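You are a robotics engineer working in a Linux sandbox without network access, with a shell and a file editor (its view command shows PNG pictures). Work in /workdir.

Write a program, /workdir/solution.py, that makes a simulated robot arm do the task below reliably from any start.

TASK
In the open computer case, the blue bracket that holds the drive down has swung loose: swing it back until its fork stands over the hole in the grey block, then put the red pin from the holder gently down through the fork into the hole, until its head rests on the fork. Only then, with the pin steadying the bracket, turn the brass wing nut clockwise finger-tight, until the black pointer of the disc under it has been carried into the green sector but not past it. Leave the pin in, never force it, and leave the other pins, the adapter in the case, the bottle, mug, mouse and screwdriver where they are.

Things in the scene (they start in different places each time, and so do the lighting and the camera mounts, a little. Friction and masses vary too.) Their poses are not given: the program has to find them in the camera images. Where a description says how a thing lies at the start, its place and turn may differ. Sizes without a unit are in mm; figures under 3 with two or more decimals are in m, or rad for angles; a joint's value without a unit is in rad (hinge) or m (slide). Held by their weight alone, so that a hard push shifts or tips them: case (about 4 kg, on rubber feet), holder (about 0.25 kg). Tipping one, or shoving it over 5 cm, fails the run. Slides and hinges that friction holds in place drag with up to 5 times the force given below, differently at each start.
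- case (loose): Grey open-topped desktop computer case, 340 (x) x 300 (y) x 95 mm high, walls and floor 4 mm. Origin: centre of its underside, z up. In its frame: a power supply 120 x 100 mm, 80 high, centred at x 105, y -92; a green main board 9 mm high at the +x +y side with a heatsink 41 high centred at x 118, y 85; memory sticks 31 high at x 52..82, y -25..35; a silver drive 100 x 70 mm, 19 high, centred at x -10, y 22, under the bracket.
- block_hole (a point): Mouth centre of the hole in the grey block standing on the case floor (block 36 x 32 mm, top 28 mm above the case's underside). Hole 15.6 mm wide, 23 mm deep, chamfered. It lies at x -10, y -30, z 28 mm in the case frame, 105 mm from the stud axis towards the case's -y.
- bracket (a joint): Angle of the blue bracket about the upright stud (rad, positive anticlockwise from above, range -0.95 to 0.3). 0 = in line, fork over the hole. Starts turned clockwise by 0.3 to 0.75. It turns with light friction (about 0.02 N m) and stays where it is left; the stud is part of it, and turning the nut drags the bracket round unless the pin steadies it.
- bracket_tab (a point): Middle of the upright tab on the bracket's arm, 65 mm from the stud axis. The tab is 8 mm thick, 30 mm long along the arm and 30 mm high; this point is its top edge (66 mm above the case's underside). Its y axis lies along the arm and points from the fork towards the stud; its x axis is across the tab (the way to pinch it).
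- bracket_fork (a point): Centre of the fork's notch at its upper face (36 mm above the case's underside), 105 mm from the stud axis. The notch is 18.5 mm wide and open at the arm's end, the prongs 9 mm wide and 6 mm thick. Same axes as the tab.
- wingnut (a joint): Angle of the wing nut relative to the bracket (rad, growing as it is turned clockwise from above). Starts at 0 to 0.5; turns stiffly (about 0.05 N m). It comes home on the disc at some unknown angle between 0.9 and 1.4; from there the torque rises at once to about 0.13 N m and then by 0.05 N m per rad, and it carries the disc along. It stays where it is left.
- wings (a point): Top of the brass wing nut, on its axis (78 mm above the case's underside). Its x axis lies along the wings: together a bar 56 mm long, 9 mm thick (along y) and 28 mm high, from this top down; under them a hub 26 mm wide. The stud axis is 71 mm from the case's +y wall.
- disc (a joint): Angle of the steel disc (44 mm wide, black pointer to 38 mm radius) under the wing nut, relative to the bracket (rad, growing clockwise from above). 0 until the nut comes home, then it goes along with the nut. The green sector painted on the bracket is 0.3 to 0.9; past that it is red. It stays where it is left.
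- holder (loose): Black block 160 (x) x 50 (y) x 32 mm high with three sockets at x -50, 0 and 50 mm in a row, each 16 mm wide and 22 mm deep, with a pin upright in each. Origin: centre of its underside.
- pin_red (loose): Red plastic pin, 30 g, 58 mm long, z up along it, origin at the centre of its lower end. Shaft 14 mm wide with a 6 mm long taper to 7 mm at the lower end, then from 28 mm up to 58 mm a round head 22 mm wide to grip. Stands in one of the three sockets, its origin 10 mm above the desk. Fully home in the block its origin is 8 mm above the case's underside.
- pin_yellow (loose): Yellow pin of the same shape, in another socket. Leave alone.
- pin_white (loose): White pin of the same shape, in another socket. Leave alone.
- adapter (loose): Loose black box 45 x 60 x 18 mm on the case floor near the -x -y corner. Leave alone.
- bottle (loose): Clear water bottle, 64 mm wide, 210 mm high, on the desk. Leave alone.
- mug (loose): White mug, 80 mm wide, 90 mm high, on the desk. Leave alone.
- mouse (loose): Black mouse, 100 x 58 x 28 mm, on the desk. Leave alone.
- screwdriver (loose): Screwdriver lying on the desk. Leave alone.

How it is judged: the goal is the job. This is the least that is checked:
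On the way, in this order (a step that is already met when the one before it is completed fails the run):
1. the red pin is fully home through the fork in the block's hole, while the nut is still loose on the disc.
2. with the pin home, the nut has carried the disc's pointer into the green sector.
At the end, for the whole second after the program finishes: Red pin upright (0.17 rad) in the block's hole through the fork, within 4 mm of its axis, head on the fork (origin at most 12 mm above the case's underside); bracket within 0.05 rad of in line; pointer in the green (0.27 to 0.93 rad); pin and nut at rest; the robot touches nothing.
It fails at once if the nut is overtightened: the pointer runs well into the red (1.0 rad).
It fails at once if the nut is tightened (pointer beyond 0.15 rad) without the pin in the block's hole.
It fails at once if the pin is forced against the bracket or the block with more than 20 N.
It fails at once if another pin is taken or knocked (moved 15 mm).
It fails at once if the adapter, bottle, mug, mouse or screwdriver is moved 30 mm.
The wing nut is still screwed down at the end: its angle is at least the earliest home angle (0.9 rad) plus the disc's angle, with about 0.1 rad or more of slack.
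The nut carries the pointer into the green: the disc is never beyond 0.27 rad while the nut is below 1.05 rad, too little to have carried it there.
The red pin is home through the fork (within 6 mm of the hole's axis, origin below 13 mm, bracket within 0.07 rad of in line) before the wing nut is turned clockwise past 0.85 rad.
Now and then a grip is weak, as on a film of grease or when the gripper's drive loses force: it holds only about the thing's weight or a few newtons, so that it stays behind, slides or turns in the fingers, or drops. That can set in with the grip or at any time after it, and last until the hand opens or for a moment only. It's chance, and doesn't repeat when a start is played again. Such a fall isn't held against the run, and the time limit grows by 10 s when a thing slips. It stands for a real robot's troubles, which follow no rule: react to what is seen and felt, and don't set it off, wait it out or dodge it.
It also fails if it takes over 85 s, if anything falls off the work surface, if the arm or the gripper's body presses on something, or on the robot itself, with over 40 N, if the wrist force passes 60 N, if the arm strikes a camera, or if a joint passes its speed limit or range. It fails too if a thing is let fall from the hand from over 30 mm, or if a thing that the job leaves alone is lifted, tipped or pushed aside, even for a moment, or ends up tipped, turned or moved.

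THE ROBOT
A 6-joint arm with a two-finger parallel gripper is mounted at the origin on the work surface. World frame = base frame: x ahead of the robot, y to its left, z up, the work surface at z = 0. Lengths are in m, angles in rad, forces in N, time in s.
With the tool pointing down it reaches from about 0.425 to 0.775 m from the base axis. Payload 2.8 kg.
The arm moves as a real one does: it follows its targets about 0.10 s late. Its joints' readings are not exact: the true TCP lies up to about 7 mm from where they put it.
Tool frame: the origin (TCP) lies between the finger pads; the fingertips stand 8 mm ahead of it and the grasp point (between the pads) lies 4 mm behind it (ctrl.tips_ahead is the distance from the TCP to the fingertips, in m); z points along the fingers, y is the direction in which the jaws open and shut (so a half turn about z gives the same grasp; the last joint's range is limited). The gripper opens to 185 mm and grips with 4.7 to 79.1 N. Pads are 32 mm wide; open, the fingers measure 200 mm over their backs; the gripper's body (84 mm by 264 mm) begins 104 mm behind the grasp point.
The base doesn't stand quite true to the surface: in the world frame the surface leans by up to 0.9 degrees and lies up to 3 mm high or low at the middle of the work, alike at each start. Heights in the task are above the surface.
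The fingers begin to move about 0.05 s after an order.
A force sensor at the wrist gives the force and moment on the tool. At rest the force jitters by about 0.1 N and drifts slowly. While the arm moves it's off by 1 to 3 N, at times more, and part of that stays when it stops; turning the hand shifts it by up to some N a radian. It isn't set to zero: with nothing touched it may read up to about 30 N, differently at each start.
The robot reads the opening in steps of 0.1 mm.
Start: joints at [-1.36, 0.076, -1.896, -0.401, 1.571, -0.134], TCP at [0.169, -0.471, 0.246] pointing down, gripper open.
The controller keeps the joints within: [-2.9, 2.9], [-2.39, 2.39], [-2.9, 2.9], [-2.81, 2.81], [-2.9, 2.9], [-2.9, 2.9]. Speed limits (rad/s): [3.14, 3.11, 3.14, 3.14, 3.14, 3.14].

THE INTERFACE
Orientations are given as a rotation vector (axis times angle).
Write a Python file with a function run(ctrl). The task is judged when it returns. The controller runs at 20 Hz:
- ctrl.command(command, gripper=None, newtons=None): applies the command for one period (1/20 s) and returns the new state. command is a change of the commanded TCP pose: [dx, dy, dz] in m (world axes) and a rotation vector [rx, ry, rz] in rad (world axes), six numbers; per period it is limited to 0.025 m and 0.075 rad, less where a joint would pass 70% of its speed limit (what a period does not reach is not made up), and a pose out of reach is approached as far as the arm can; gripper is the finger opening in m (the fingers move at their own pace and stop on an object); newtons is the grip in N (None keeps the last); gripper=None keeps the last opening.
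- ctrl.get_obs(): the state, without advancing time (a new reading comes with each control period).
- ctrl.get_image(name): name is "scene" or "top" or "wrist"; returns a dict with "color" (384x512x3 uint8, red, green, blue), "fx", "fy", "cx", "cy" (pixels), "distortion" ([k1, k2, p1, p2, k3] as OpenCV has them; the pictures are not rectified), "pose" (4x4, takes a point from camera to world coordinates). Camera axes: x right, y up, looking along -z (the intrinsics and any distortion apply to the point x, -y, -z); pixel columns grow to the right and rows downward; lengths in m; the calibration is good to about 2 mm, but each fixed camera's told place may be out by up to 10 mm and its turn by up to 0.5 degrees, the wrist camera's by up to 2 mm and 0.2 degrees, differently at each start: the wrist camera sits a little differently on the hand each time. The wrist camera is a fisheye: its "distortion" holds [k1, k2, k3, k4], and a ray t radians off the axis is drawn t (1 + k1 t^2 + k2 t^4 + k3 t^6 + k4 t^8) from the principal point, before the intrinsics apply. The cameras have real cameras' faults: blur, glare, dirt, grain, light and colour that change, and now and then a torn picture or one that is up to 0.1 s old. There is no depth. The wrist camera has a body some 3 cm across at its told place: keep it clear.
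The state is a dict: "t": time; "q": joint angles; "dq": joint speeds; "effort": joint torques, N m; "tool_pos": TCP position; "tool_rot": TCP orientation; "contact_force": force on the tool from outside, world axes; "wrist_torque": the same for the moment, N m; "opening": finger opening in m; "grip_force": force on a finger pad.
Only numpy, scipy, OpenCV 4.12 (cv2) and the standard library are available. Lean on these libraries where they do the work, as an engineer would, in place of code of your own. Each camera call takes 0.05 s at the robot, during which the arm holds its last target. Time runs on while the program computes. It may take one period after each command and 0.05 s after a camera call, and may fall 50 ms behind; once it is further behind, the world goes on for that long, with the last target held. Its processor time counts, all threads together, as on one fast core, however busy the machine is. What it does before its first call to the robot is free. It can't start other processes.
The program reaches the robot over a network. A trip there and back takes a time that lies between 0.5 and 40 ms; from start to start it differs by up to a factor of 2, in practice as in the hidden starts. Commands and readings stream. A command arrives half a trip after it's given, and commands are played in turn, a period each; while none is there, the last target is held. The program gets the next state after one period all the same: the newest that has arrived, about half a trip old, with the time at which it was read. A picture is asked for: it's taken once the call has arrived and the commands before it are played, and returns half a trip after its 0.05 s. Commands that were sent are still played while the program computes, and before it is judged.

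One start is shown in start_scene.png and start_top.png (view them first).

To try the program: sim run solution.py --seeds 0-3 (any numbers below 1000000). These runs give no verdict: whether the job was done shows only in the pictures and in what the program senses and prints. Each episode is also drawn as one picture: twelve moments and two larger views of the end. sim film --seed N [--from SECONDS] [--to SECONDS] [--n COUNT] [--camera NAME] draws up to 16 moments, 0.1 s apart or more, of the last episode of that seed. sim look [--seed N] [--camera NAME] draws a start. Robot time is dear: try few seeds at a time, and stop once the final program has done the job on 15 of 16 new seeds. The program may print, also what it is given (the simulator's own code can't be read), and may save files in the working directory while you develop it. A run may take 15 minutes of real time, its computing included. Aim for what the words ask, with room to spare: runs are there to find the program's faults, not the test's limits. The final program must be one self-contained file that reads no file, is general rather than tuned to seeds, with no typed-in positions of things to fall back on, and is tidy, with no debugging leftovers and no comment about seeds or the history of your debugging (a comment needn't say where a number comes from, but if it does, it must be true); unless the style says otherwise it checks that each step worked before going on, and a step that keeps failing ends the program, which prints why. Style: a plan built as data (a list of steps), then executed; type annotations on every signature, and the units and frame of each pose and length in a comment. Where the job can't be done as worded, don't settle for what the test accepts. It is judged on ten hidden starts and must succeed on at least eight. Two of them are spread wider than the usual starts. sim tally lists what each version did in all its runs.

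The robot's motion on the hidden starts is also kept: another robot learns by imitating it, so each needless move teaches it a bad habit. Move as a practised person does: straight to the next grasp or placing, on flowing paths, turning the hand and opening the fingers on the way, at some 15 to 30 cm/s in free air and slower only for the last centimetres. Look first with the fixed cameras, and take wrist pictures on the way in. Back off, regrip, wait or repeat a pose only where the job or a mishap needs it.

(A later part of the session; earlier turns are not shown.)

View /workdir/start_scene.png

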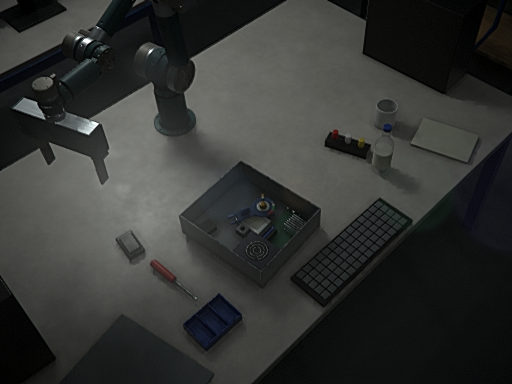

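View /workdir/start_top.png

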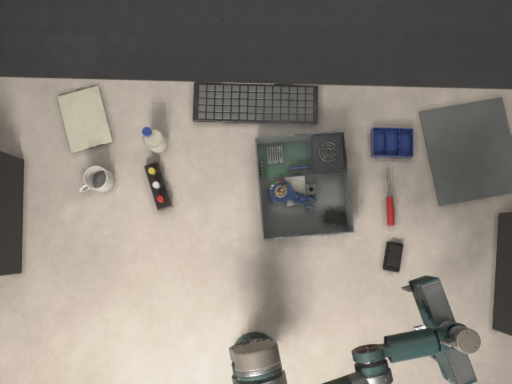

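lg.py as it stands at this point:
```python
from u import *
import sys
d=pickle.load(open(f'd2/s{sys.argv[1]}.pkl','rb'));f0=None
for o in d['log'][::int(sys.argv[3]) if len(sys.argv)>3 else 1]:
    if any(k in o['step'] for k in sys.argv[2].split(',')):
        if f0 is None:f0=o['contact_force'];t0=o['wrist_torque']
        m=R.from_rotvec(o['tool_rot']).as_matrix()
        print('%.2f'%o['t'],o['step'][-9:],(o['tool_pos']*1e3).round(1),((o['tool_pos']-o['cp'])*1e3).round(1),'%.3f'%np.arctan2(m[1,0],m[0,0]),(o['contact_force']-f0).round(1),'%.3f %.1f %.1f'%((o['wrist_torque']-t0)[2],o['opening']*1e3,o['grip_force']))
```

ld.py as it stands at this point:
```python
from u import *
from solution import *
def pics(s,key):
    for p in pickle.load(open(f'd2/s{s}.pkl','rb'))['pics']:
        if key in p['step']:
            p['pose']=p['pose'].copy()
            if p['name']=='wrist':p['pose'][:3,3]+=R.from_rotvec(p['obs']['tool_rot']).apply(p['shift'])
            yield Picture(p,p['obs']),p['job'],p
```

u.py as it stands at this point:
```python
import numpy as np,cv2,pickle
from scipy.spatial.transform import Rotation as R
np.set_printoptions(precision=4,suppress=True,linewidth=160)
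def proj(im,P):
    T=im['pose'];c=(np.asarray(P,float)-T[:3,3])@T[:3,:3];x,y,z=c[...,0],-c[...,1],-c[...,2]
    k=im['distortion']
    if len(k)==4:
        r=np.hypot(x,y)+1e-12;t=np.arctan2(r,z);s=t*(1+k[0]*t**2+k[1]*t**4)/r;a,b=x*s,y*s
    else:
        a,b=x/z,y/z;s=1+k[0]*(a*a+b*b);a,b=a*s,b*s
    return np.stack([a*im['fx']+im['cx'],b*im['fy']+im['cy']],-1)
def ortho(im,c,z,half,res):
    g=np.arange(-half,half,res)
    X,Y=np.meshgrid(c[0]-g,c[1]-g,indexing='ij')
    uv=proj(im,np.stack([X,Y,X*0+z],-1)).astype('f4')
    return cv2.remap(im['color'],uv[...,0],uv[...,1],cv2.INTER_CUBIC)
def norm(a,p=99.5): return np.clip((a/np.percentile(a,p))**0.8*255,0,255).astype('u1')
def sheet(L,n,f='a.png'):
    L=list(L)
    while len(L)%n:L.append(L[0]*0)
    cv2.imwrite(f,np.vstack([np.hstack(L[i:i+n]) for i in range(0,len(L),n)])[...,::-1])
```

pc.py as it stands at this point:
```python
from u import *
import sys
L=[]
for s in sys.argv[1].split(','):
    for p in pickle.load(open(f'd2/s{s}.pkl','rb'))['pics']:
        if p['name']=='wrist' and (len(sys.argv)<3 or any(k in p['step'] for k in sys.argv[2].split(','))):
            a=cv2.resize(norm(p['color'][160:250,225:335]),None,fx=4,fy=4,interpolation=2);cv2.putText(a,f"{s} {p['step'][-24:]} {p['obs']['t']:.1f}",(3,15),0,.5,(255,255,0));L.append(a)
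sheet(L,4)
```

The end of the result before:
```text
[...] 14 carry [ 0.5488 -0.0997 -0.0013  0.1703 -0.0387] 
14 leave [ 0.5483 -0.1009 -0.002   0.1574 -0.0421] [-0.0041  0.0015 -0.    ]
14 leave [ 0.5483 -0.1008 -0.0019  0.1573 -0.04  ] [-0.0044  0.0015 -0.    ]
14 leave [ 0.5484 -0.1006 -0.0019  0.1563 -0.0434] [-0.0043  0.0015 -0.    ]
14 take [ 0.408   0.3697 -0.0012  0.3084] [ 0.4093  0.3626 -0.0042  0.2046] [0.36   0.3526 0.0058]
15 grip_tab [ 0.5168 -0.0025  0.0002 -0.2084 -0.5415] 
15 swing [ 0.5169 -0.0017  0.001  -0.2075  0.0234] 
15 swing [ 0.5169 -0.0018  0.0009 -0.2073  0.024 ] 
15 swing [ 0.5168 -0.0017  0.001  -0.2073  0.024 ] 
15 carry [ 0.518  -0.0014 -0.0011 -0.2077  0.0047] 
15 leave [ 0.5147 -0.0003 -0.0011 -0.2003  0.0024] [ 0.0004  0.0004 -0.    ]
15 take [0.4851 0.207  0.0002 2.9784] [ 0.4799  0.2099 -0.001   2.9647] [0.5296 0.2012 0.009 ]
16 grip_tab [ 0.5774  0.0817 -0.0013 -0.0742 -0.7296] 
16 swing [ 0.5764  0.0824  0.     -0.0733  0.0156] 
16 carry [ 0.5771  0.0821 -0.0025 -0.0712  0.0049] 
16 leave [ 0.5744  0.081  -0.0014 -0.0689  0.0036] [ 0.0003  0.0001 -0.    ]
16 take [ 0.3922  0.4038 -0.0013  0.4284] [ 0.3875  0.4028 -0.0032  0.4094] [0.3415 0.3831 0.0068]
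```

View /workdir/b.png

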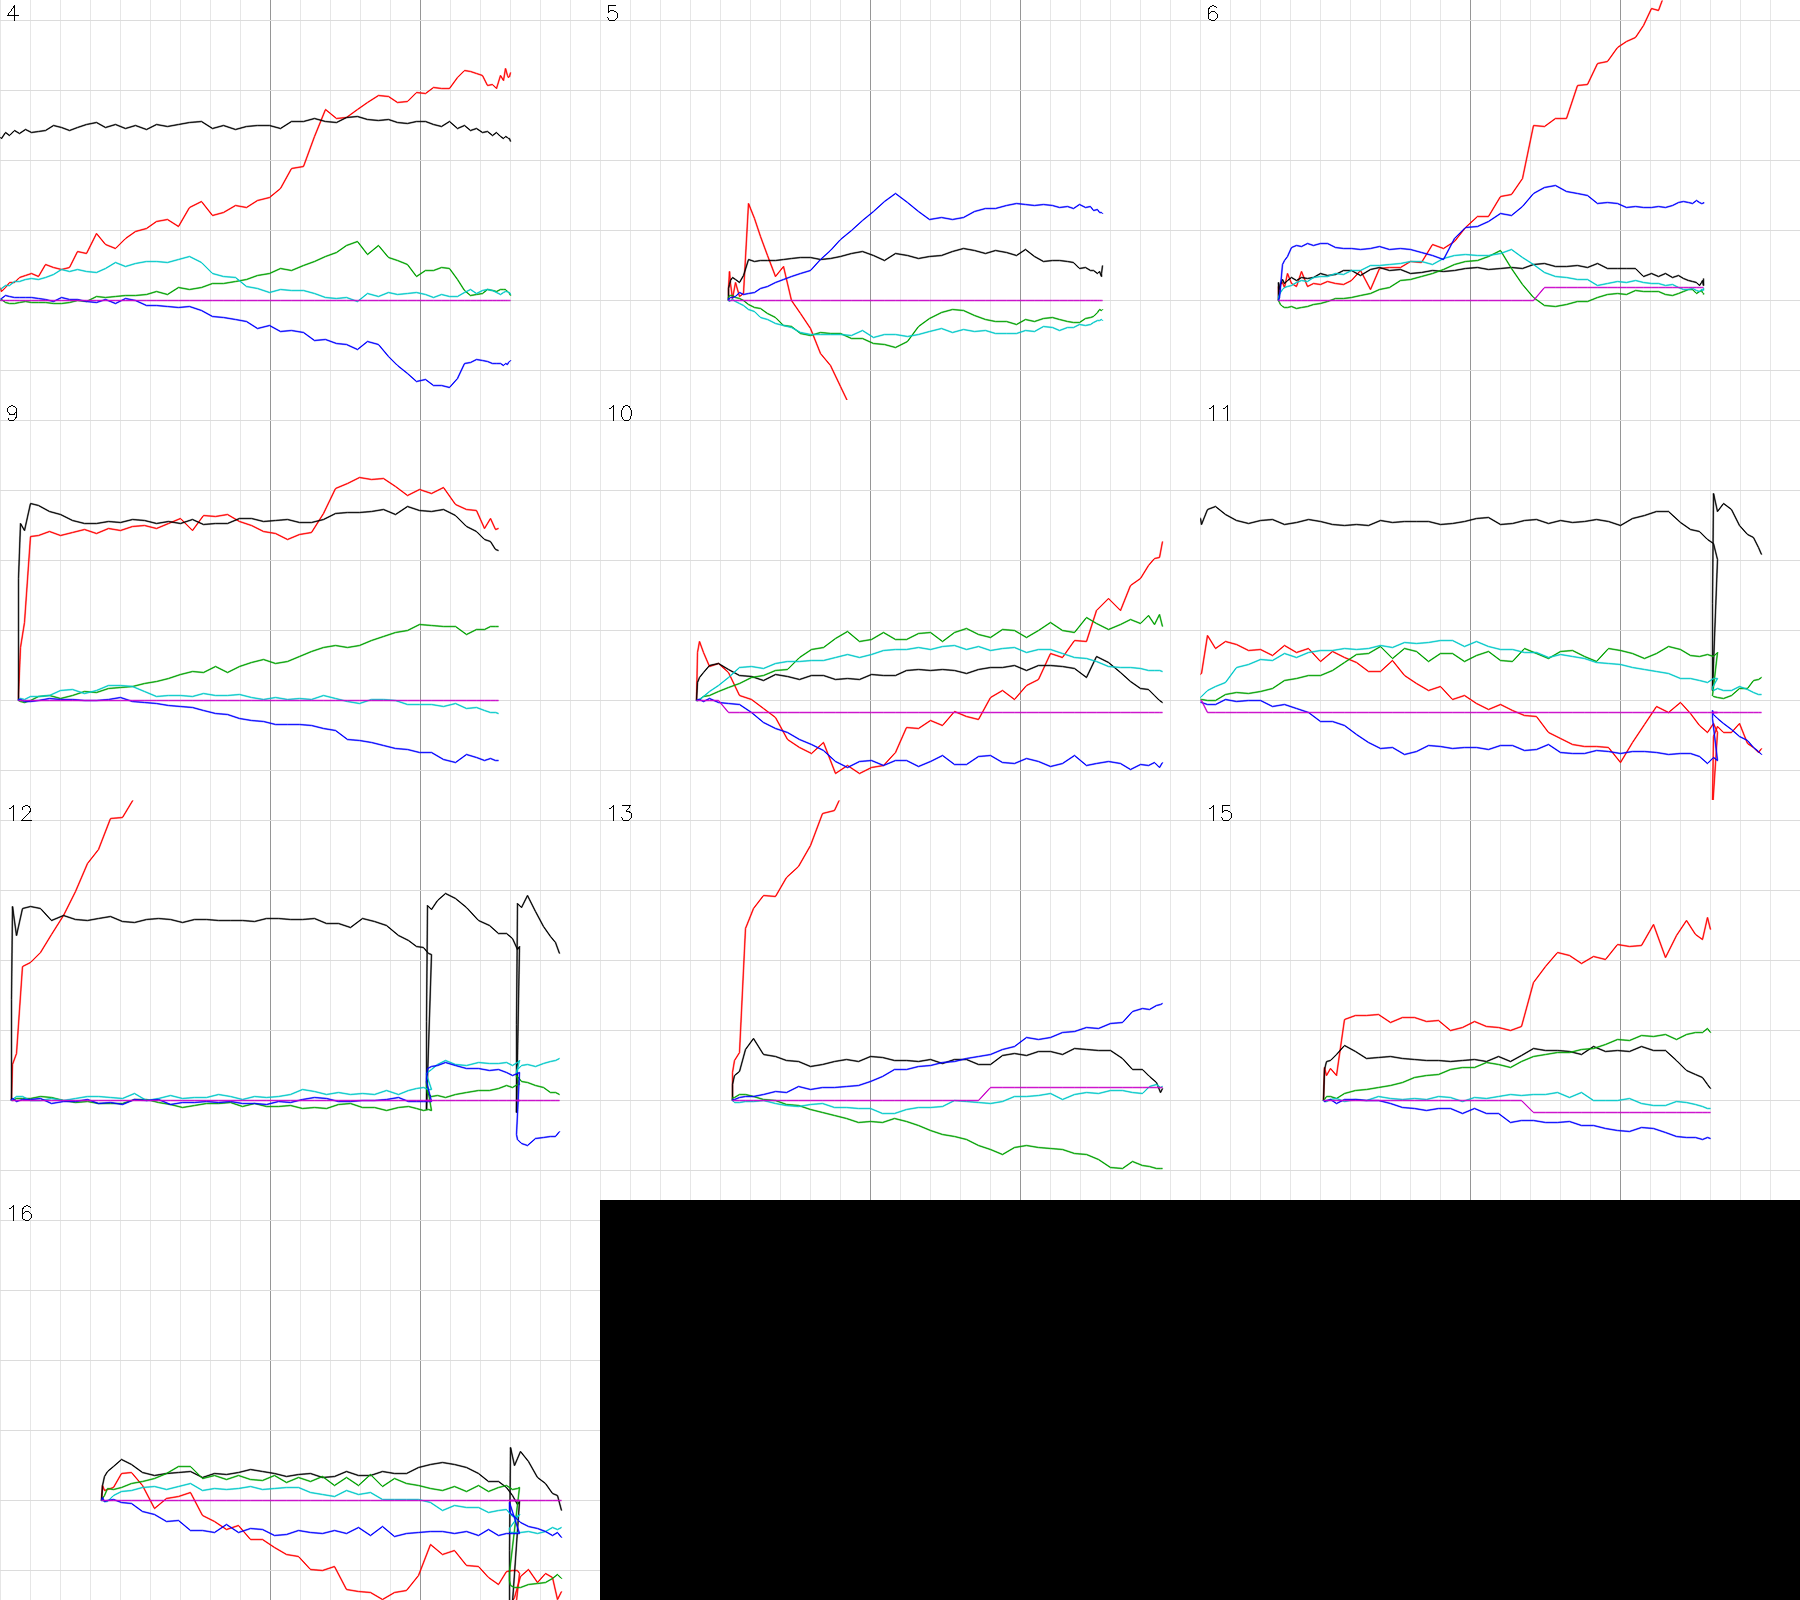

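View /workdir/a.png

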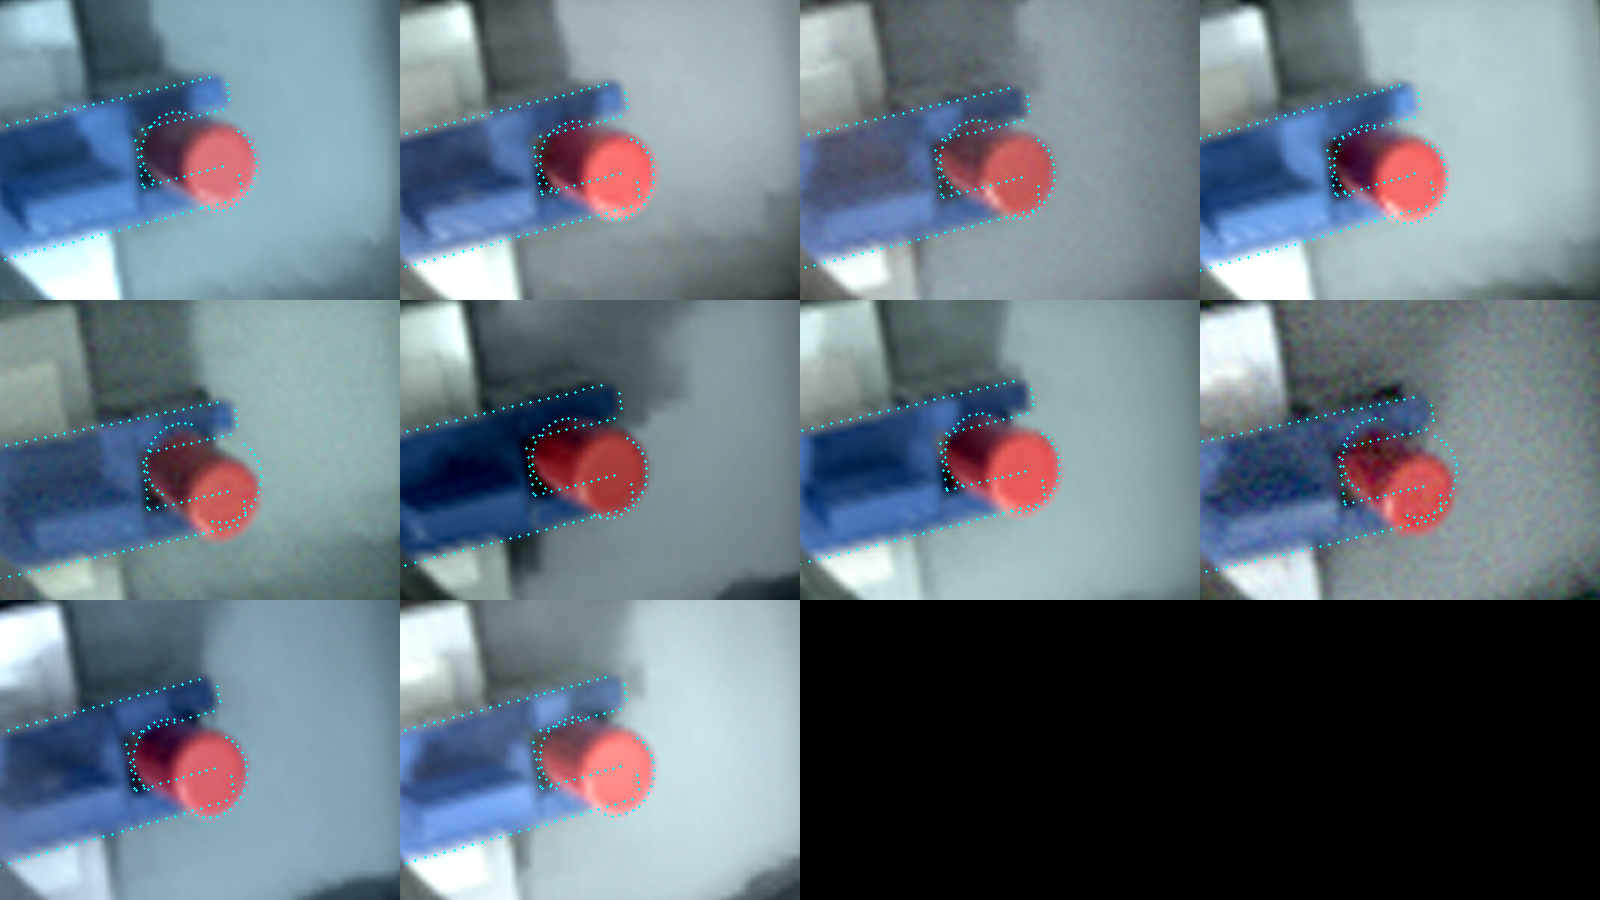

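```bash
cd /workdir; python3 lg.py 11 insert,leave | sed -n '1,75p'|awk 'NR%2==0 || NR>38'; echo; python3 lg.py 14 insert,leave | sed -n '1,80p' | awk 'NR%2==0'; echo;  python3 lg.py 13 insert,leave | sed -n '1,100p' | awk 'NR%3==0'; python3 lg.py 10 swing 2
```

```text
11.15 nsert_pin [ 525.  -143.7  106.9] [ 0.4 -0.3  6.2] -1.648 [-0.2  0.2  0.3] -0.003 21.8 7.0
11.25 nsert_pin [ 525.8 -144.1  104.5] [ 1.2 -0.7 10.8] -1.648 [ 0.2 -0.2  0.4] -0.008 21.8 7.0
11.35 nsert_pin [ 526.  -144.1   98. ] [ 1.4 -0.7 12.3] -1.648 [0.2 0.3 0.6] -0.005 21.8 7.0
11.45 nsert_pin [ 524.9 -143.7   88.4] [ 0.3 -0.3  9.2] -1.648 [-0.3  0.2 -0.5] -0.008 21.8 7.0
11.55 nsert_pin [ 524.1 -143.4   80.4] [-0.4  0.   5.3] -1.648 [-0.3  0.3 -1. ] -0.018 21.8 7.0
11.65 nsert_pin [ 524.2 -143.4   75.7] [-0.4 -0.   3.4] -1.648 [ 0.3  0.1 -0.5] -0.018 21.8 7.0
11.75 nsert_pin [ 524.6 -143.6   73.2] [-0.  -0.2  2.8] -1.648 [ 0.2  0.1 -0.2] -0.017 21.8 7.0
11.85 nsert_pin [ 524.8 -143.7   71.6] [ 0.2 -0.3  3. ] -1.648 [-0.1  0.   0. ] -0.005 21.8 7.0
11.95 nsert_pin [ 524.9 -143.7   70. ] [ 0.4 -0.3  3.2] -1.648 [0.2 0.3 0.1] 0.008 21.8 7.0
12.05 nsert_pin [ 524.9 -143.7   68.2] [ 0.3 -0.3  3.2] -1.648 [-0.1  0.5 -0. ] -0.010 21.8 7.0
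12.15 nsert_pin [ 524.8 -143.8   66.3] [ 0.2 -0.4  3.1] -1.648 [0.1 0.1 0.2] -0.003 21.8 7.0
12.25 nsert_pin [ 524.7 -143.8   64.4] [ 0.2 -0.4  3. ] -1.648 [ 0.   0.3 -0. ] -0.003 21.8 7.0
12.35 nsert_pin [ 524.7 -143.8   62.6] [ 0.1 -0.4  3. ] -1.648 [-0.1  0.1  0.3] -0.024 21.8 7.0
12.45 nsert_pin [ 524.6 -143.7   60.7] [ 0.1 -0.3  2.9] -1.648 [-0.5  0.5  0.1] -0.017 21.8 7.0
12.55 nsert_pin [ 524.6 -143.7   58.9] [ 0.  -0.3  2.9] -1.648 [-0.8  0.2  0.1] -0.009 21.8 7.0
12.65 nsert_pin [ 524.6 -143.7   57.1] [ 0.1 -0.3  2.9] -1.648 [-0.8  0.5 -0.3] 0.010 21.8 7.0
12.75 nsert_pin [ 524.6 -143.7   55.3] [ 0.1 -0.3  2.9] -1.648 [-0.6  0.3 -0.1] 0.001 21.8 7.0
12.85 nsert_pin [ 524.6 -143.7   53.5] [ 0.1 -0.3  2.7] -1.648 [-0.9  0.6 -0. ] -0.011 21.8 7.0
12.95 nsert_pin [ 524.6 -143.7   51.8] [ 0.1 -0.3  2.4] -1.648 [-0.8  0.5 -0.3] -0.017 21.8 7.0
13.00 nsert_pin [ 524.6 -143.7   51. ] [ 0.  -0.3  2.2] -1.648 [-0.9  0.6 -0. ] -0.008 21.8 7.0
13.05 nsert_pin [ 524.6 -143.8   50.3] [ 0.  -0.4  2.1] -1.648 [-0.6  0.4 -0. ] -0.003 21.8 7.0
13.10 nsert_pin [ 524.6 -143.9   49.8] [ 0.  -0.5  2. ] -1.648 [-0.7  0.6  0.4] -0.010 21.8 7.0
13.15 nsert_pin [ 524.6 -144.    49.2] [ 0.  -0.6  1.9] -1.648 [-0.8  0.7  0.2] 0.004 21.8 7.0
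13.20 nsert_pin [ 524.6 -144.    48.7] [ 0.  -0.6  1.9] -1.649 [-1.1  0.5  0.8] -0.011 21.8 7.0
13.25 nsert_pin [ 524.6 -144.1   48.3] [ 0.1 -0.7  1.9] -1.649 [-1.7  0.5  0.9] -0.006 21.8 7.0
13.30 nsert_pin [ 524.7 -144.1   47.9] [ 0.1 -0.7  1.9] -1.649 [-1.6  0.4  0.9] -0.016 21.8 7.0
13.35 nsert_pin [ 524.7 -144.1   47.5] [ 0.1 -0.7  1.9] -1.649 [-1.4  0.4  0.6] -0.011 21.8 7.0
13.40 nsert_pin [ 524.6 -144.1   47. ] [ 0.1 -0.7  1.9] -1.649 [-1.2  0.5  0.6] 0.001 21.8 7.0
13.45 nsert_pin [ 524.6 -144.1   46.6] [ 0.1 -0.7  1.9] -1.649 [-0.9  0.8  0.7] -0.006 21.8 7.0
13.50 nsert_pin [ 524.6 -144.1   46.1] [ 0.1 -0.7  1.9] -1.649 [-1.1  0.3  1. ] -0.000 21.8 7.0
13.55 nsert_pin [ 524.6 -144.1   45.7] [ 0.1 -0.7  1.9] -1.649 [-1.2  0.4  0.9] -0.028 21.8 7.0
13.60 nsert_pin [ 524.6 -144.1   45.2] [ 0.1 -0.7  1.9] -1.649 [-1.6  0.2  0.7] -0.018 21.8 7.0
13.65 nsert_pin [ 524.6 -144.1   44.7] [ 0.1 -0.7  1.9] -1.649 [-1.1  0.1  0.6] -0.018 21.8 7.0
13.70 nsert_pin [ 524.6 -144.    44.3] [ 0.1 -0.7  1.9] -1.649 [-1.1  0.2  0.6] -0.013 21.8 7.0
13.75 nsert_pin [ 524.6 -144.    43.8] [ 0.1 -0.7  1.9] -1.649 [-1.1  0.1  0.5] -0.007 21.8 7.0
13.80 nsert_pin [ 524.6 -144.    43.4] [ 0.1 -0.7  1.9] -1.649 [-1.1  0.5  0.6] -0.003 21.8 7.0
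13.85 nsert_pin [ 524.6 -144.    42.9] [ 0.1 -0.7  1.9] -1.649 [-1.1  0.4  0.5] -0.009 21.8 7.0
13.90 nsert_pin [ 524.7 -144.1   42.6] [ 0.2 -0.7  2. ] -1.649 [-2.2  0.8  5.3] -0.007 21.8 9.4
13.95 nsert_pin [ 525.  -144.2   42.5] [ 0.5 -0.9 -0.1] -1.649 [-4.   1.2  8.8] -0.007 21.9 11.1
14.00 leave_pin [ 525.1 -144.3   42.5] [ 0.6 -0.9 -0.1] -1.649 [-4.3  1.  10. ] -0.021 21.9 11.8
14.05 leave_pin [ 525.2 -144.3   42.6] [ 0.7 -0.9 -0.1] -1.649 [0.8 0.8 8.4] -0.033 22.5 4.1
14.10 leave_pin [ 525.3 -144.2   42.6] [ 0.8 -0.8 -0. ] -1.648 [1.8 3.8 9.1] -0.121 28.3 4.2
14.15 leave_pin [ 525.4 -144.3   42.7] [ 0.9 -0.9 -0.9] -1.648 [ 7.1 -0.3  8. ] 0.005 36.4 3.8
14.20 leave_pin [ 525.3 -144.3   42.6] [ 0.8 -0.9 -3.4] -1.648 [ 5.6 -0.1  5.7] 0.021 41.2 2.8
14.25 leave_pin [ 524.7 -144.1   42.5] [ 0.2 -0.7 -6.5] -1.649 [0.4 0.2 0. ] -0.013 43.0 0.0
14.30 leave_pin [ 523.4 -143.5   42.8] [-1.1 -0.2 -9.3] -1.649 [-0.2  0.4 -1.1] -0.014 43.6 0.0
14.35 leave_pin [ 522.3 -143.1   44.6] [ -2.2   0.2 -10.4] -1.649 [-0.1  0.5 -1.1] 0.002 43.9 0.0
14.40 leave_pin [ 521.7 -142.8   47.5] [ -2.9   0.4 -10.6] -1.648 [-0.3  0.3 -0.3] -0.009 43.9 0.0
14.45 leave_pin [ 521.7 -142.9   51.2] [ -2.8   0.  -11.4] -1.649 [-0.2  0.6 -0.2] -0.015 44.0 0.0
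14.50 leave_pin [ 522.3 -143.1   55.4] [ -2.3  -1.1 -13.5] -1.649 [ 0.4 -0.1 -0.1] -0.009 44.0 0.0
14.55 leave_pin [ 522.6 -143.2   59.9] [ -2.1  -3.1 -16.8] -1.645 [ 0.1 -0.5 -0.6] -0.003 44.0 0.0
14.60 leave_pin [ 522.6 -143.2   65.3] [ -2.4  -5.8 -18.5] -1.627 [ 0.5 -0.1 -0.9] -0.011 44.0 0.0
14.65 leave_pin [ 522.5 -142.5   72. ] [ -2.6  -8.3 -17.2] -1.590 [-0.2 -0.2 -0.5] -0.011 44.0 0.0
14.70 leave_pin [ 523.  -140.8   79.5] [ -2.4 -10.1 -14. ] -1.538 [-0.3  0.7  0.9] 0.010 44.0 0.0
14.75 leave_pin [ 523.9 -138.4   86.7] [ -1.8 -11.5 -10.3] -1.478 [0.3 0.3 0.4] 0.014 44.0 0.0
14.80 leave_pin [ 524.6 -135.3   92.4] [ -1.3 -12.4  -7.3] -1.414 [0.5 0.  1.2] 0.021 44.0 0.0

12.96 nsert_pin [ 566.7 -204.4  107.6] [ 0.2 -1.4  6. ] -1.419 [-0.1  0.   0.1] -0.028 21.8 7.0
13.06 nsert_pin [ 567.3 -204.7  105.5] [ 0.8 -1.7 10.9] -1.419 [ 0.3  0.  -0. ] -0.024 21.8 7.0
13.16 nsert_pin [ 567.3 -204.7   99.3] [ 0.8 -1.7 12.7] -1.420 [0.8 0.1 0.4] -0.039 21.8 7.0
13.26 nsert_pin [ 566.4 -204.3   89.9] [-0.1 -1.3  9.3] -1.420 [ 0.2 -0.4 -0.6] -0.031 21.8 7.0
13.36 nsert_pin [ 565.7 -203.9   82. ] [-0.8 -0.9  5.2] -1.420 [ 0.2 -0.2 -1.3] -0.017 21.8 7.0
13.46 nsert_pin [ 565.8 -204.    77.7] [-0.7 -1.   3.3] -1.420 [ 0.4 -0.7 -0.7] -0.034 21.8 7.0
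13.56 nsert_pin [ 566.2 -204.2   75.4] [-0.3 -1.2  2.9] -1.420 [ 0.3 -0.6 -0.7] -0.029 21.8 7.0
13.66 nsert_pin [ 566.5 -204.2   73.9] [-0.1 -1.2  3.2] -1.420 [ 0.3 -0.5 -0.2] -0.027 21.8 7.0
13.76 nsert_pin [ 566.7 -203.9   72.3] [ 0.2 -0.9  3.4] -1.419 [ 0.2 -0.4 -0.3] -0.029 21.8 7.0
13.86 nsert_pin [ 566.7 -203.6   70.5] [ 0.2 -0.6  3.3] -1.419 [ 0.1 -0.6 -0.4] -0.011 21.8 7.0
13.96 nsert_pin [ 566.7 -203.5   68.5] [ 0.1 -0.5  3.2] -1.419 [ 0.5 -0.3 -0.2] -0.036 21.8 7.0
14.06 nsert_pin [ 566.7 -203.5   66.7] [ 0.1 -0.5  3.2] -1.419 [ 0.7 -0.1 -0.5] -0.035 21.8 7.0
14.16 nsert_pin [ 566.6 -203.4   64.8] [ 0.1 -0.5  3.1] -1.419 [ 0.6 -0.3 -0.4] -0.030 21.8 7.0
14.26 nsert_pin [ 566.6 -203.4   63. ] [ 0.1 -0.4  3.1] -1.419 [ 0.2  0.  -0.4] -0.033 21.8 7.0
14.36 nsert_pin [ 566.6 -203.4   61.2] [ 0.1 -0.4  3.1] -1.419 [ 0.5 -0.3 -0.4] -0.038 21.8 7.0
14.46 nsert_pin [ 566.6 -203.4   59.4] [ 0.1 -0.4  3.1] -1.419 [-0.  -0.4 -0.4] -0.031 21.8 7.0
14.56 nsert_pin [ 566.6 -203.4   57.6] [ 0.1 -0.4  3.1] -1.419 [-0.  -0.5 -0.8] -0.030 21.8 7.0
14.66 nsert_pin [ 566.6 -203.4   55.8] [ 0.1 -0.4  2.9] -1.419 [ 0.3 -0.5 -0.2] -0.036 21.8 7.0
14.76 nsert_pin [ 566.6 -203.4   54.1] [ 0.1 -0.4  2.5] -1.419 [ 0.3 -0.5 -0.5] -0.032 21.8 7.0
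14.86 nsert_pin [ 566.6 -203.4   52.7] [ 0.1 -0.4  2.2] -1.419 [ 0.3 -0.4 -0.4] -0.029 21.8 7.0
14.96 nsert_pin [ 566.6 -203.4   51.6] [ 0.1 -0.4  2. ] -1.419 [-0.  -0.5 -0.2] -0.042 21.8 7.0
15.06 nsert_pin [ 566.6 -203.4   50.7] [ 0.1 -0.4  1.9] -1.419 [ 0.2 -0.8 -0.1] -0.046 21.8 7.0
15.16 nsert_pin [ 566.7 -203.5   49.8] [ 0.1 -0.5  2. ] -1.419 [ 0.1 -0.6  0.7] -0.036 21.8 7.0
15.26 nsert_pin [ 566.7 -203.5   49. ] [ 0.2 -0.5  2.1] -1.419 [-0.1 -0.5  0.8] -0.045 21.8 7.0
15.36 nsert_pin [ 566.7 -203.5   48.1] [ 0.2 -0.5  2.1] -1.419 [ 0.1 -0.4  0.4] -0.028 21.8 7.0
15.46 nsert_pin [ 566.7 -203.5   47.2] [ 0.2 -0.5  2. ] -1.419 [ 0.1 -0.3  0.7] -0.032 21.8 7.0
15.56 nsert_pin [ 566.7 -203.5   46.2] [ 0.2 -0.5  2. ] -1.419 [ 0.4 -0.6  0.7] -0.029 21.8 7.0
15.66 nsert_pin [ 566.7 -203.5   45.3] [ 0.2 -0.5  2. ] -1.419 [ 0.1 -0.4  0.7] -0.046 21.8 7.0
15.76 nsert_pin [ 566.7 -203.5   44.4] [ 0.2 -0.5  2. ] -1.419 [ 0.2 -0.4  0.6] -0.030 21.8 7.0
15.86 nsert_pin [ 566.7 -203.5   43.5] [ 0.1 -0.5  2. ] -1.419 [ 0.1 -0.2  0.6] -0.028 21.8 7.0
15.96 nsert_pin [ 566.8 -203.5   42.7] [ 0.2 -0.5  2.1] -1.419 [-0.9  0.   4.6] -0.046 21.8 9.3
16.06 leave_pin [ 567.1 -203.9   42.6] [ 0.6 -0.9 -0.1] -1.419 [-2.2  0.2  8.3] -0.052 21.8 11.3
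16.16 leave_pin [ 567.2 -203.7   42.7] [ 0.7 -0.8 -0.1] -1.419 [1.  3.  8.2] -0.130 27.0 4.2
16.26 leave_pin [ 567.4 -203.5   42.7] [ 0.8 -0.5 -3.5] -1.418 [5.1 0.3 5.1] 0.001 40.7 2.6
16.36 leave_pin [ 565.7 -202.8   42.3] [-0.8  0.2 -9.8] -1.418 [ 0.2 -0.4 -1.5] -0.035 43.6 0.0
16.46 leave_pin [ 564.1 -202.    46.8] [ -2.4   0.9 -11.5] -1.418 [ 0.4 -0.8 -0.4] -0.033 43.9 0.0
16.56 leave_pin [ 564.2 -202.    54.2] [ -2.2   0.  -14.5] -1.418 [ 0.   0.  -0.4] -0.025 44.0 0.0
16.66 leave_pin [ 564.6 -202.2   64. ] [ -1.1  -4.2 -19.9] -1.402 [ 0.4 -0.8 -1.3] -0.055 44.0 0.0
16.76 leave_pin [ 564.5 -200.2   78.4] [ -0.2  -8.4 -16.1] -1.319 [ 0.4 -1.1 -0.1] -0.071 44.0 0.0
16.86 leave_pin [ 564.8 -195.2   92.3] [  1.2 -11.   -8.9] -1.198 [ 0.3 -0.9  0.5] -0.101 44.0 0.0

12.13 nsert_pin [559.4 -69.1 107.5] [ 1.2 -0.5  8.5] -1.683 [-0.2 -0.1  0.8] -0.006 21.8 7.0
12.28 nsert_pin [559.5 -69.1  98.6] [ 1.3 -0.5 11.5] -1.683 [-0.2 -0.1  1.1] 0.008 21.8 7.0
12.43 nsert_pin [557.9 -68.7  84.7] [-0.3 -0.1  6.3] -1.683 [-0.6  0.6 -0.3] -0.003 21.8 7.0
12.58 nsert_pin [557.8 -68.7  77. ] [-0.4 -0.1  3.1] -1.683 [-0.  -0.1 -0.3] 0.003 21.8 7.0
12.73 nsert_pin [558.4 -68.8  73.9] [ 0.1 -0.2  2.7] -1.683 [-0.3  0.2  0.1] 0.000 21.8 7.0
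12.88 nsert_pin [558.5 -68.9  71.5] [ 0.3 -0.3  3.1] -1.683 [-0.1 -0.   0.7] -0.008 21.8 7.0
13.03 nsert_pin [558.5 -68.8  68.8] [ 0.3 -0.2  3. ] -1.683 [-1.3  1.7  2.5] 0.018 21.8 7.0
13.18 nsert_pin [558.1 -68.7  65.7] [ 0.  -0.2  2.7] -1.683 [-1.2  1.3  0.6] 0.012 21.8 7.0
13.33 nsert_pin [558.1 -68.7  63. ] [ 0.  -0.3  2.7] -1.683 [-1.2  1.4  0.7] 0.002 21.8 7.0
13.48 nsert_pin [558.1 -68.7  60.3] [ 0.1 -0.4  2.7] -1.683 [-1.4  1.7  0.9] 0.001 21.8 7.0
13.63 nsert_pin [558.1 -68.7  57.7] [ 0.2 -0.5  2.7] -1.683 [-1.2  1.7  0.7] 0.009 21.8 7.0
13.78 nsert_pin [558.  -68.7  55. ] [ 0.2 -0.7  2.6] -1.683 [-0.7  2.2  0.8] 0.003 21.8 7.0
13.93 nsert_pin [558.4 -68.8  53.3] [ 0.8 -1.2  2.2] -1.683 [-6.2  1.6 11. ] -0.022 21.8 7.0
14.08 nsert_pin [558.4 -68.8  53. ] [ 1.7 -1.4 -0.1] -1.683 [-5.9  1.  14. ] -0.016 21.8 7.1
14.23 nsert_pin [557.9 -68.7  53.5] [ 1.8 -1.4 -1.3] -1.683 [-0.2  0.2  1.3] 0.015 21.8 7.0
14.38 nsert_pin [556.6 -68.4  53.7] [ 0.4 -1.   1.3] -1.683 [1.6 0.4 0.5] 0.006 21.8 7.0
14.53 nsert_pin [556.5 -68.4  53.6] [ 0.1 -1.   3.2] -1.683 [1.8 0.4 0.7] 0.008 21.8 7.0
14.68 nsert_pin [557.5 -68.6  53. ] [ 1.  -1.3  3.3] -1.683 [-0.5  0.8 11.4] 0.012 21.8 7.0
14.83 nsert_pin [557.8 -68.7  52.8] [ 1.3 -1.4  1.2] -1.683 [-0.7  0.4 12.9] 0.027 21.8 7.0
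14.98 nsert_pin [557.5 -68.6  53. ] [ 1.  -1.3 -0.6] -1.683 [0.3 0.1 9.8] 0.012 21.8 7.0
15.13 nsert_pin [556.4 -68.3  53.5] [-0.1 -1.  -0.7] -1.683 [ 4.2 -0.1  2.4] 0.026 21.8 7.0
15.28 nsert_pin [556.1 -68.3  53.6] [-1.3 -0.9  1.8] -1.684 [ 5.6 -0.4  2.8] 0.024 21.8 7.0
15.43 nsert_pin [556.4 -68.3  53.1] [-1.9 -1.   2.4] -1.684 [ 1.9  0.3 10.9] 0.005 21.8 7.0
15.58 nsert_pin [557.2 -68.5  53. ] [-1.2 -1.2  0.2] -1.684 [-1.   0.5 10.9] 0.022 21.8 7.0
15.73 nsert_pin [557.2 -68.5  53. ] [-1.2 -1.2 -1.2] -1.684 [ 0.2  0.4 10. ] 0.030 21.8 7.0
15.88 nsert_pin [556.5 -68.4  53.4] [-1.9 -1.   0.2] -1.684 [ 3.2 -0.2  3.6] 0.009 21.8 7.0
16.03 leave_pin [556.4 -68.4  53.4] [-1.9 -1.   0.2] -1.684 [-0.1 -0.1  0.8] 0.000 29.3 0.0
16.18 leave_pin [556.9 -68.5  53.7] [-1.5 -1.3 -6. ] -1.685 [ 0.1 -0.1  0.1] -0.004 43.3 0.0
16.33 leave_pin [556.9 -68.1  60. ] [-1.6 -1.8 -8.6] -1.685 [-0.1 -0.  -0. ] 0.002 43.9 0.0
16.48 leave_pin [558.  -66.4  72. ] [ -1.   -5.3 -13.8] -1.678 [-0.3 -0.  -0.8] -0.001 44.0 0.0
16.63 leave_pin [559.2 -59.4  90.1] [-1.  -9.5 -9.2] -1.555 [-0.2 -0.9  1. ] -0.121 44.0 0.0
16.78 leave_pin [561.3 -48.  103.2] [ -0.1 -10.1  -2. ] -1.365 [-0.5 -1.2  1.1] -0.272 44.0 0.0
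16.93 leave_pin [562.2 -35.8 107.6] [-0.6 -9.9  0.1] -1.170 [ 0.4 -2.2  1.7] -0.442 44.0 0.0
3.84 g_bracket [456.9 -78.5  52. ] [-0.1  0.   0.7] -2.249 [0. 0. 0.] 0.000 8.3 10.0
3.94 g_bracket [456.9 -78.6  52. ] [-1.5  1.1  0.7] -2.247 [0.5 2.2 0.1] -0.016 8.2 10.0
4.04 g_bracket [457.1 -78.9  52. ] [-3.9  2.7  0.7] -2.222 [ 6.9  1.8 -5.4] -0.429 8.1 10.0
4.14 g_bracket [459.4 -80.5  52. ] [-5.3  3.3  0.7] -2.177 [ 7.1  2.1 -6.7] -0.460 8.1 10.0
4.24 g_bracket [462.9 -82.8  52. ] [-6.4  3.5  0.7] -2.115 [ 4.7  2.3 -3.6] -0.416 8.1 10.0
4.34 g_bracket [467.2 -85.2  52. ] [-7.2  3.4  0.7] -2.040 [ 2.4  1.8 -2.1] -0.361 8.1 10.0
4.44 g_bracket [472.1 -87.4  51.9] [-7.6  2.9  0.6] -1.959 [ 0.3  1.  -0.6] -0.322 8.1 10.0
4.54 g_bracket [477.4 -89.2  51.9] [-7.6  2.3  0.6] -1.875 [-1.2  1.7  1.6] -0.277 8.1 10.0
4.64 g_bracket [482.6 -90.7  51.9] [-7.2  1.7  0.6] -1.795 [-1.9  4.9  2.5] -0.271 8.1 10.1
4.74 g_bracket [487.3 -91.6  51.8] [-6.2  1.1  0.5] -1.725 [-1.9  8.7  3.7] -0.266 8.2 10.1
4.84 g_bracket [491.3 -92.1  51.8] [-4.9  0.7  0.5] -1.667 [-2.2  9.8  5.4] -0.291 8.3 10.1
4.94 g_bracket [494.  -92.2  51.8] [-3.1  0.6  0.5] -1.627 [-3.  10.6  5.3] -0.305 8.3 10.1
5.04 g_bracket [495.2 -92.3  51.7] [-1.8  0.5  0.4] -1.609 [-3.6  9.6  5.2] -0.306 8.4 10.1
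5.22 g_bracket [495.3 -92.3  51.7] [-1.4  0.5  0.4] -1.605 [-3.6  9.8  5.6] -0.313 8.3 10.1
5.32 g_bracket [495.3 -92.3  51.7] [-0.8  0.5  0.4] -1.606 [-3.3  9.7  5.5] -0.326 8.3 10.1
5.42 g_bracket [495.3 -92.3  51.7] [-0.7  0.5  0.4] -1.613 [-2.9  9.5  5.1] -0.288 8.6 10.1
5.59 g_bracket [495.4 -92.3  51.8] [-0.5  0.5  0.4] -1.616 [-3.1  9.3  5.2] -0.288 8.6 10.1
5.69 g_bracket [495.4 -92.3  51.7] [0.  0.5 0.4] -1.619 [-3.1  9.1  5.1] -0.268 8.7 10.2
5.79 g_bracket [495.4 -92.3  51.8] [0.4 0.4 0.5] -1.626 [-2.9  8.1  4.7] -0.280 8.8 10.2
5.89 g_bracket [495.4 -92.3  51.8] [0.4 0.4 0.5] -1.631 [-2.4  7.9  4.2] -0.271 9.0 10.2
6.08 g_bracket [495.4 -92.3  51.8] [0.8 0.4 0.5] -1.632 [-2.3  8.   4.2] -0.272 9.0 10.2
6.17 g_bracket [495.2 -92.3  51.7] [1.2 0.4 0.4] -1.637 [-2.   6.3  7.9] -0.249 9.1 10.3
6.28 g_bracket [495.  -92.3  51.7] [1.1 0.4 0.4] -1.645 [-1.8  4.8  9. ] -0.267 9.2 10.2
```

```bash
cd /workdir; cat > t3.py <<'E'
from ld import *
import sys
def fh(angles,torques):
    out=[]
    for home in np.arange(.88,min(1.48,angles[-1]-.15),.01):
        x=angles-home;k=np.abs(x)<.28
        if x[0]>-.2:continue
        x=x[k];A=np.c_[np.clip(x/.06,-.5,.5),x,x*0+1]
        c,res,*_=np.linalg.lstsq(A,torques[k],None);r0=np.linalg.lstsq(A[:,1:],torques[k],None)[1]
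        out.append((c[0],home,r0[0]-res[0]))
    return np.array(out)
for s in sys.argv[1].split(','):
    d=pickle.load(open(f'd2/s{s}.pkl','rb'));lg=[o for o in d['log'] if 'turn' in o['step'] and o['grip_force']>1]
    if not lg: continue
    t=np.array([o['t'] for o in lg]);n=np.r_[np.nonzero(np.diff(t)>.3)[0]+1,len(t)][0];lg=lg[:n]
    cy=[p for p in d['pics'] if 'case' in p.get('job',{})][-1]['job']['case'][3]
    m=R.from_rotvec([o['tool_rot'] for o in lg]).as_matrix();a=cy-.035-np.arctan2(m[:,1,0],m[:,0,0]);T=np.array([o['wrist_torque'][2] for o in lg])
    o=fh(a,T);b=o[o[:,0].argmax()];r=o[abs(o[:,1]-b[1])>.12]
    P,j,p=list(pics(s,''))[-1];c=measure_case(P,np.r_[j['case'][:4],-.035],.003,False);seat=to_world(c,[0,-.105,.008])
    print(s,b,'second',r[r[:,0].argmax()],'br',c[4].round(3),'pin',to_local(c,measure_pin(P,seat))-[0,-.105,.008])
E
python3 t3.py 4,5,6,9,10,11,12,13,15,16; python3 lg.py 12 insert | tail -22 | awk 'NR%2'; grep -n "def \|^class " solution.py | sed -n '60,130p'
```

```bash
cd /workdir; sim film --seed 14 --from 30 --to 50 --n 12
```

```text
4 [0.0618 1.03   0.0025] second [0.0248 0.91   0.0004] br -0.038 pin [-0.0058 -0.     -0.    ]
5 [0.064  1.19   0.0029] second [0.0269 0.89   0.0005] br -0.038 pin [-0.0056  0.0001 -0.    ]
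6 [0.0537 1.09   0.002 ] second [0.0051 1.25   0.    ] br -0.036 pin [-0.0055 -0.0005 -0.    ]
9 [0.0827 1.1    0.0042] second [0.0216 1.4    0.0003] br -0.036 pin [-0.0049  0.0005 -0.    ]
10 [0.0655 0.98   0.0028] second [0.0168 1.46   0.0002] br -0.036 pin [-0.0057 -0.0001 -0.    ]
11 [0.0832 1.46   0.0045] second [0.0184 0.97   0.0002] br -0.034 pin [-0.0052  0.     -0.    ]
12 [0.0311 1.05   0.0006] second [-0.006  0.93   0.   ] br -0.035 pin [-0.0052  0.0005 -0.    ]
13 [0.0875 1.34   0.005 ] second [0.0141 1.06   0.0001] br -0.035 pin [-0.0056 -0.0001 -0.    ]
15 [0.0962 1.1    0.0059] second [0.013  1.4    0.0001] br -0.035 pin [-0.005   0.0004 -0.    ]
16 [0.0913 1.39   0.0058] second [0.008 0.88  0.   ] br -0.033 pin [-0.005  -0.0001 -0.    ]
14.60 nsert_pin [ 481.5 -164.6   55. ] [ 0.  -0.5  2.5] -1.531 [-0.6 -0.   0. ] 0.003 21.8 4.6
14.70 nsert_pin [ 481.5 -164.6   53.4] [ 0.  -0.5  2.2] -1.531 [-0.6  0.   0.1] -0.003 21.8 4.6
14.80 nsert_pin [ 481.5 -164.7   52.2] [ 0.1 -0.5  2. ] -1.531 [-0.9 -0.2  0.9] -0.013 21.9 4.6
14.90 nsert_pin [ 481.5 -164.7   51.2] [ 0.1 -0.5  1.9] -1.531 [-1.2 -0.2  0.8] 0.000 21.9 4.6
15.00 nsert_pin [ 481.5 -164.7   50.2] [ 0.1 -0.5  1.9] -1.531 [-1.3 -0.4  0.7] -0.004 21.9 4.6
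15.10 nsert_pin [ 481.5 -164.7   49.4] [ 0.1 -0.5  1.9] -1.531 [-1.2 -0.5  0.5] -0.021 21.9 4.6
15.20 nsert_pin [ 481.5 -164.7   48.5] [ 0.1 -0.5  1.9] -1.531 [-1.4 -0.3  0.6] -0.028 21.9 4.6
15.30 nsert_pin [ 481.5 -164.7   47.5] [ 0.1 -0.5  1.9] -1.531 [-1.4 -0.5  0.6] -0.015 21.9 4.6
15.40 nsert_pin [ 481.5 -164.7   46.6] [ 0.1 -0.5  1.9] -1.531 [-1.1 -0.1  0.5] -0.007 21.9 4.6
15.50 nsert_pin [ 481.5 -164.6   45.7] [ 0.1 -0.5  1.8] -1.531 [-1.2  0.3  0.8] -0.005 21.9 4.6
15.60 nsert_pin [ 481.5 -164.7   44.9] [ 0.1 -0.5  1.9] -1.531 [-3.2  0.7  4.2] 0.011 21.8 7.0
599:    def opening(self) -> float:
603:    def tick(self, pos: Array, attitude: ArrayLike) -> None:
610:    def hold(self, periods: int) -> None:
615:    def travel(self, via: Sequence[Array], attitude: ArrayLike, slow_start: float = 0.0,
645:    def pivot(self, attitude: ArrayLike) -> None:
652:    def is_unloaded(self, rest: Array) -> bool:
656:    def touch_down(self, z: float, rest: Array) -> None:
664:    def close(self, newtons: float, width: float, what: str) -> None:
676:    def release(self, opening: float) -> None:
682:    def await_opening(self, opening: float) -> None:
690:    def picture(self, camera: str) -> Picture:
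699:    def look(self, measure: Callable[..., Any], *known: Any) -> Any:
742:class Job:
753:    def __init__(self, arm: Arm) -> None:
760:    def bracket(self) -> Array:
765:    def socket(self) -> Array:
770:    def seat(self) -> Array:
774:    def above(self, point: Array, height: float) -> Array:
778:    def route(self, goal: Array, height: float) -> list[Array]:
786:    def has_pin(self) -> bool:
790:    def bottle_room(self, point: Array, yaws: ArrayLike) -> Array:
797:    def survey(self) -> None:
805:    def grip_tab(self) -> None:
822:    def swing_bracket(self) -> None:
839:    def centre_camera(self) -> None:
849:    def find_stored_pin(self, picture: Picture) -> Array:
854:    def grip_upright_pin(self, pin: Array) -> None:
863:    def take_pin(self) -> None:
876:    def aim_pin(self, picture: Picture) -> None:
884:    def carry_pin(self) -> None:
897:    def insert_pin(self) -> None:
920:    def see_pin_home(self, picture: Picture) -> None:
929:    def leave_pin(self) -> None:
940:    def spot_pin(self) -> Array | None:
957:    def lying_height(self, point: Array) -> float:
963:    def view_fallen_pin(self, spot: Array, yaw: float) -> tuple[Array, float, float]:
976:    def recover_pin(self) -> None:
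1004:    def pick_lying_pin(self, centroid: Array, heading: float) -> int:
1024:    def regrip_on_shelf(self, sense: int) -> None:
1045:    def grip_nut(self) -> None:
1056:    def turn_nut(self) -> None:
1074:    def read_dial(self, picture: Picture) -> float:
1080:    def check_pointer(self) -> None:
1094:    def withdraw(self) -> None:
1104:class Step(NamedTuple):
1111:def build_plan() -> list[Step]:
1134:def execute(step: Step, job: Job, tries: int = 3) -> None:
1147:def run(ctrl: Any) -> None:
```

```text
picture: /workdir/pics/part_0_14.png
```

View /workdir/pics/part_0_14.png

```bash
cd /workdir; wc -l solution.py; python3 - <<'E'
from u import *
for s in range(2,17):
    d=pickle.load(open(f'd2/s{s}.pkl','rb'));w=[(round(o['t'],1),o['step'],round(o['grip_force'],1),o['n']) for o in d['log'] if o['g']==0 and o['n'] and .5<o['grip_force']<.8*o['n']]
    print(s,len(w),w[:1],w[-1:])
E
```

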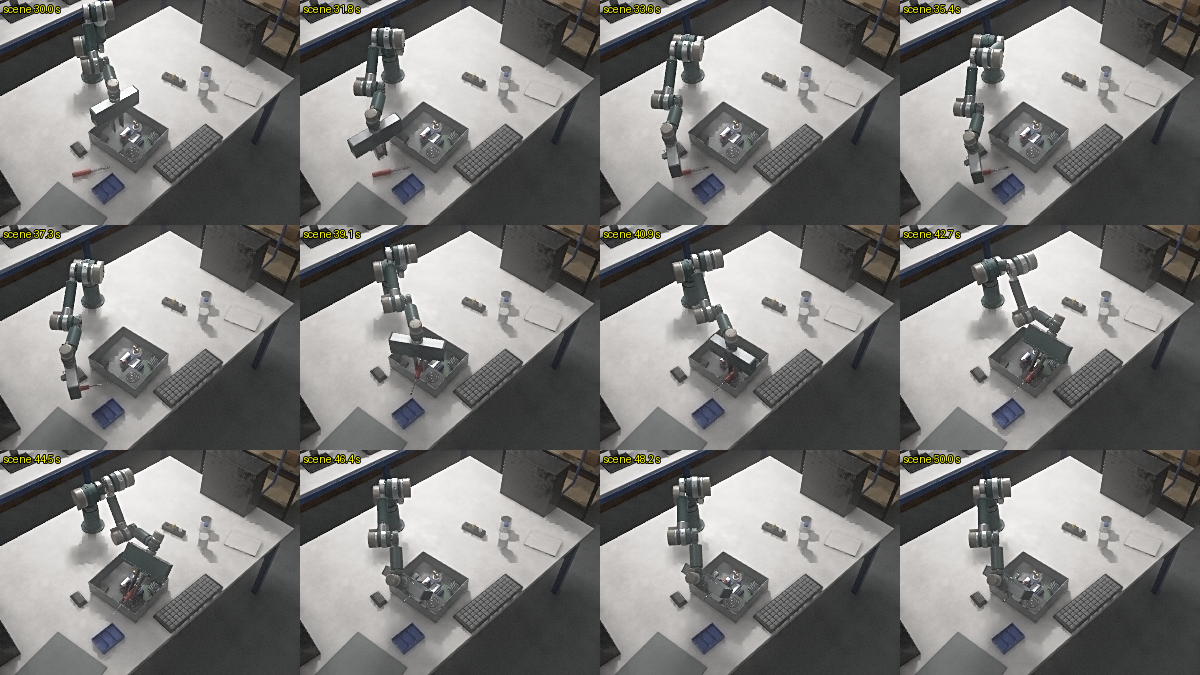

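```text
1156 solution.py
2 0 [] []
3 0 [] []
4 0 [] []
5 1 [(19.3, 'grip_nut', 1.0, 30)] [(19.3, 'grip_nut', 1.0, 30)]
6 1 [(18.9, 'grip_nut', 4.5, 30)] [(18.9, 'grip_nut', 4.5, 30)]
7 1 [(17.4, 'grip_nut', 2.6, 30)] [(17.4, 'grip_nut', 2.6, 30)]
8 0 [] []
9 0 [] []
10 1 [(3.7, 'grip_tab', 2.0, 10)] [(3.7, 'grip_tab', 2.0, 10)]
11 0 [] []
12 51 [(13.1, 'insert_pin', 5.0, 7)] [(15.6, 'insert_pin', 4.6, 7)]
13 3 [(9.2, 'carry_pin', 8.3, 20)] [(18.7, 'grip_nut', 1.9, 30)]
14 0 [] []
15 1 [(17.5, 'grip_nut', 6.2, 30)] [(17.5, 'grip_nut', 6.2, 30)]
16 0 [] []
```

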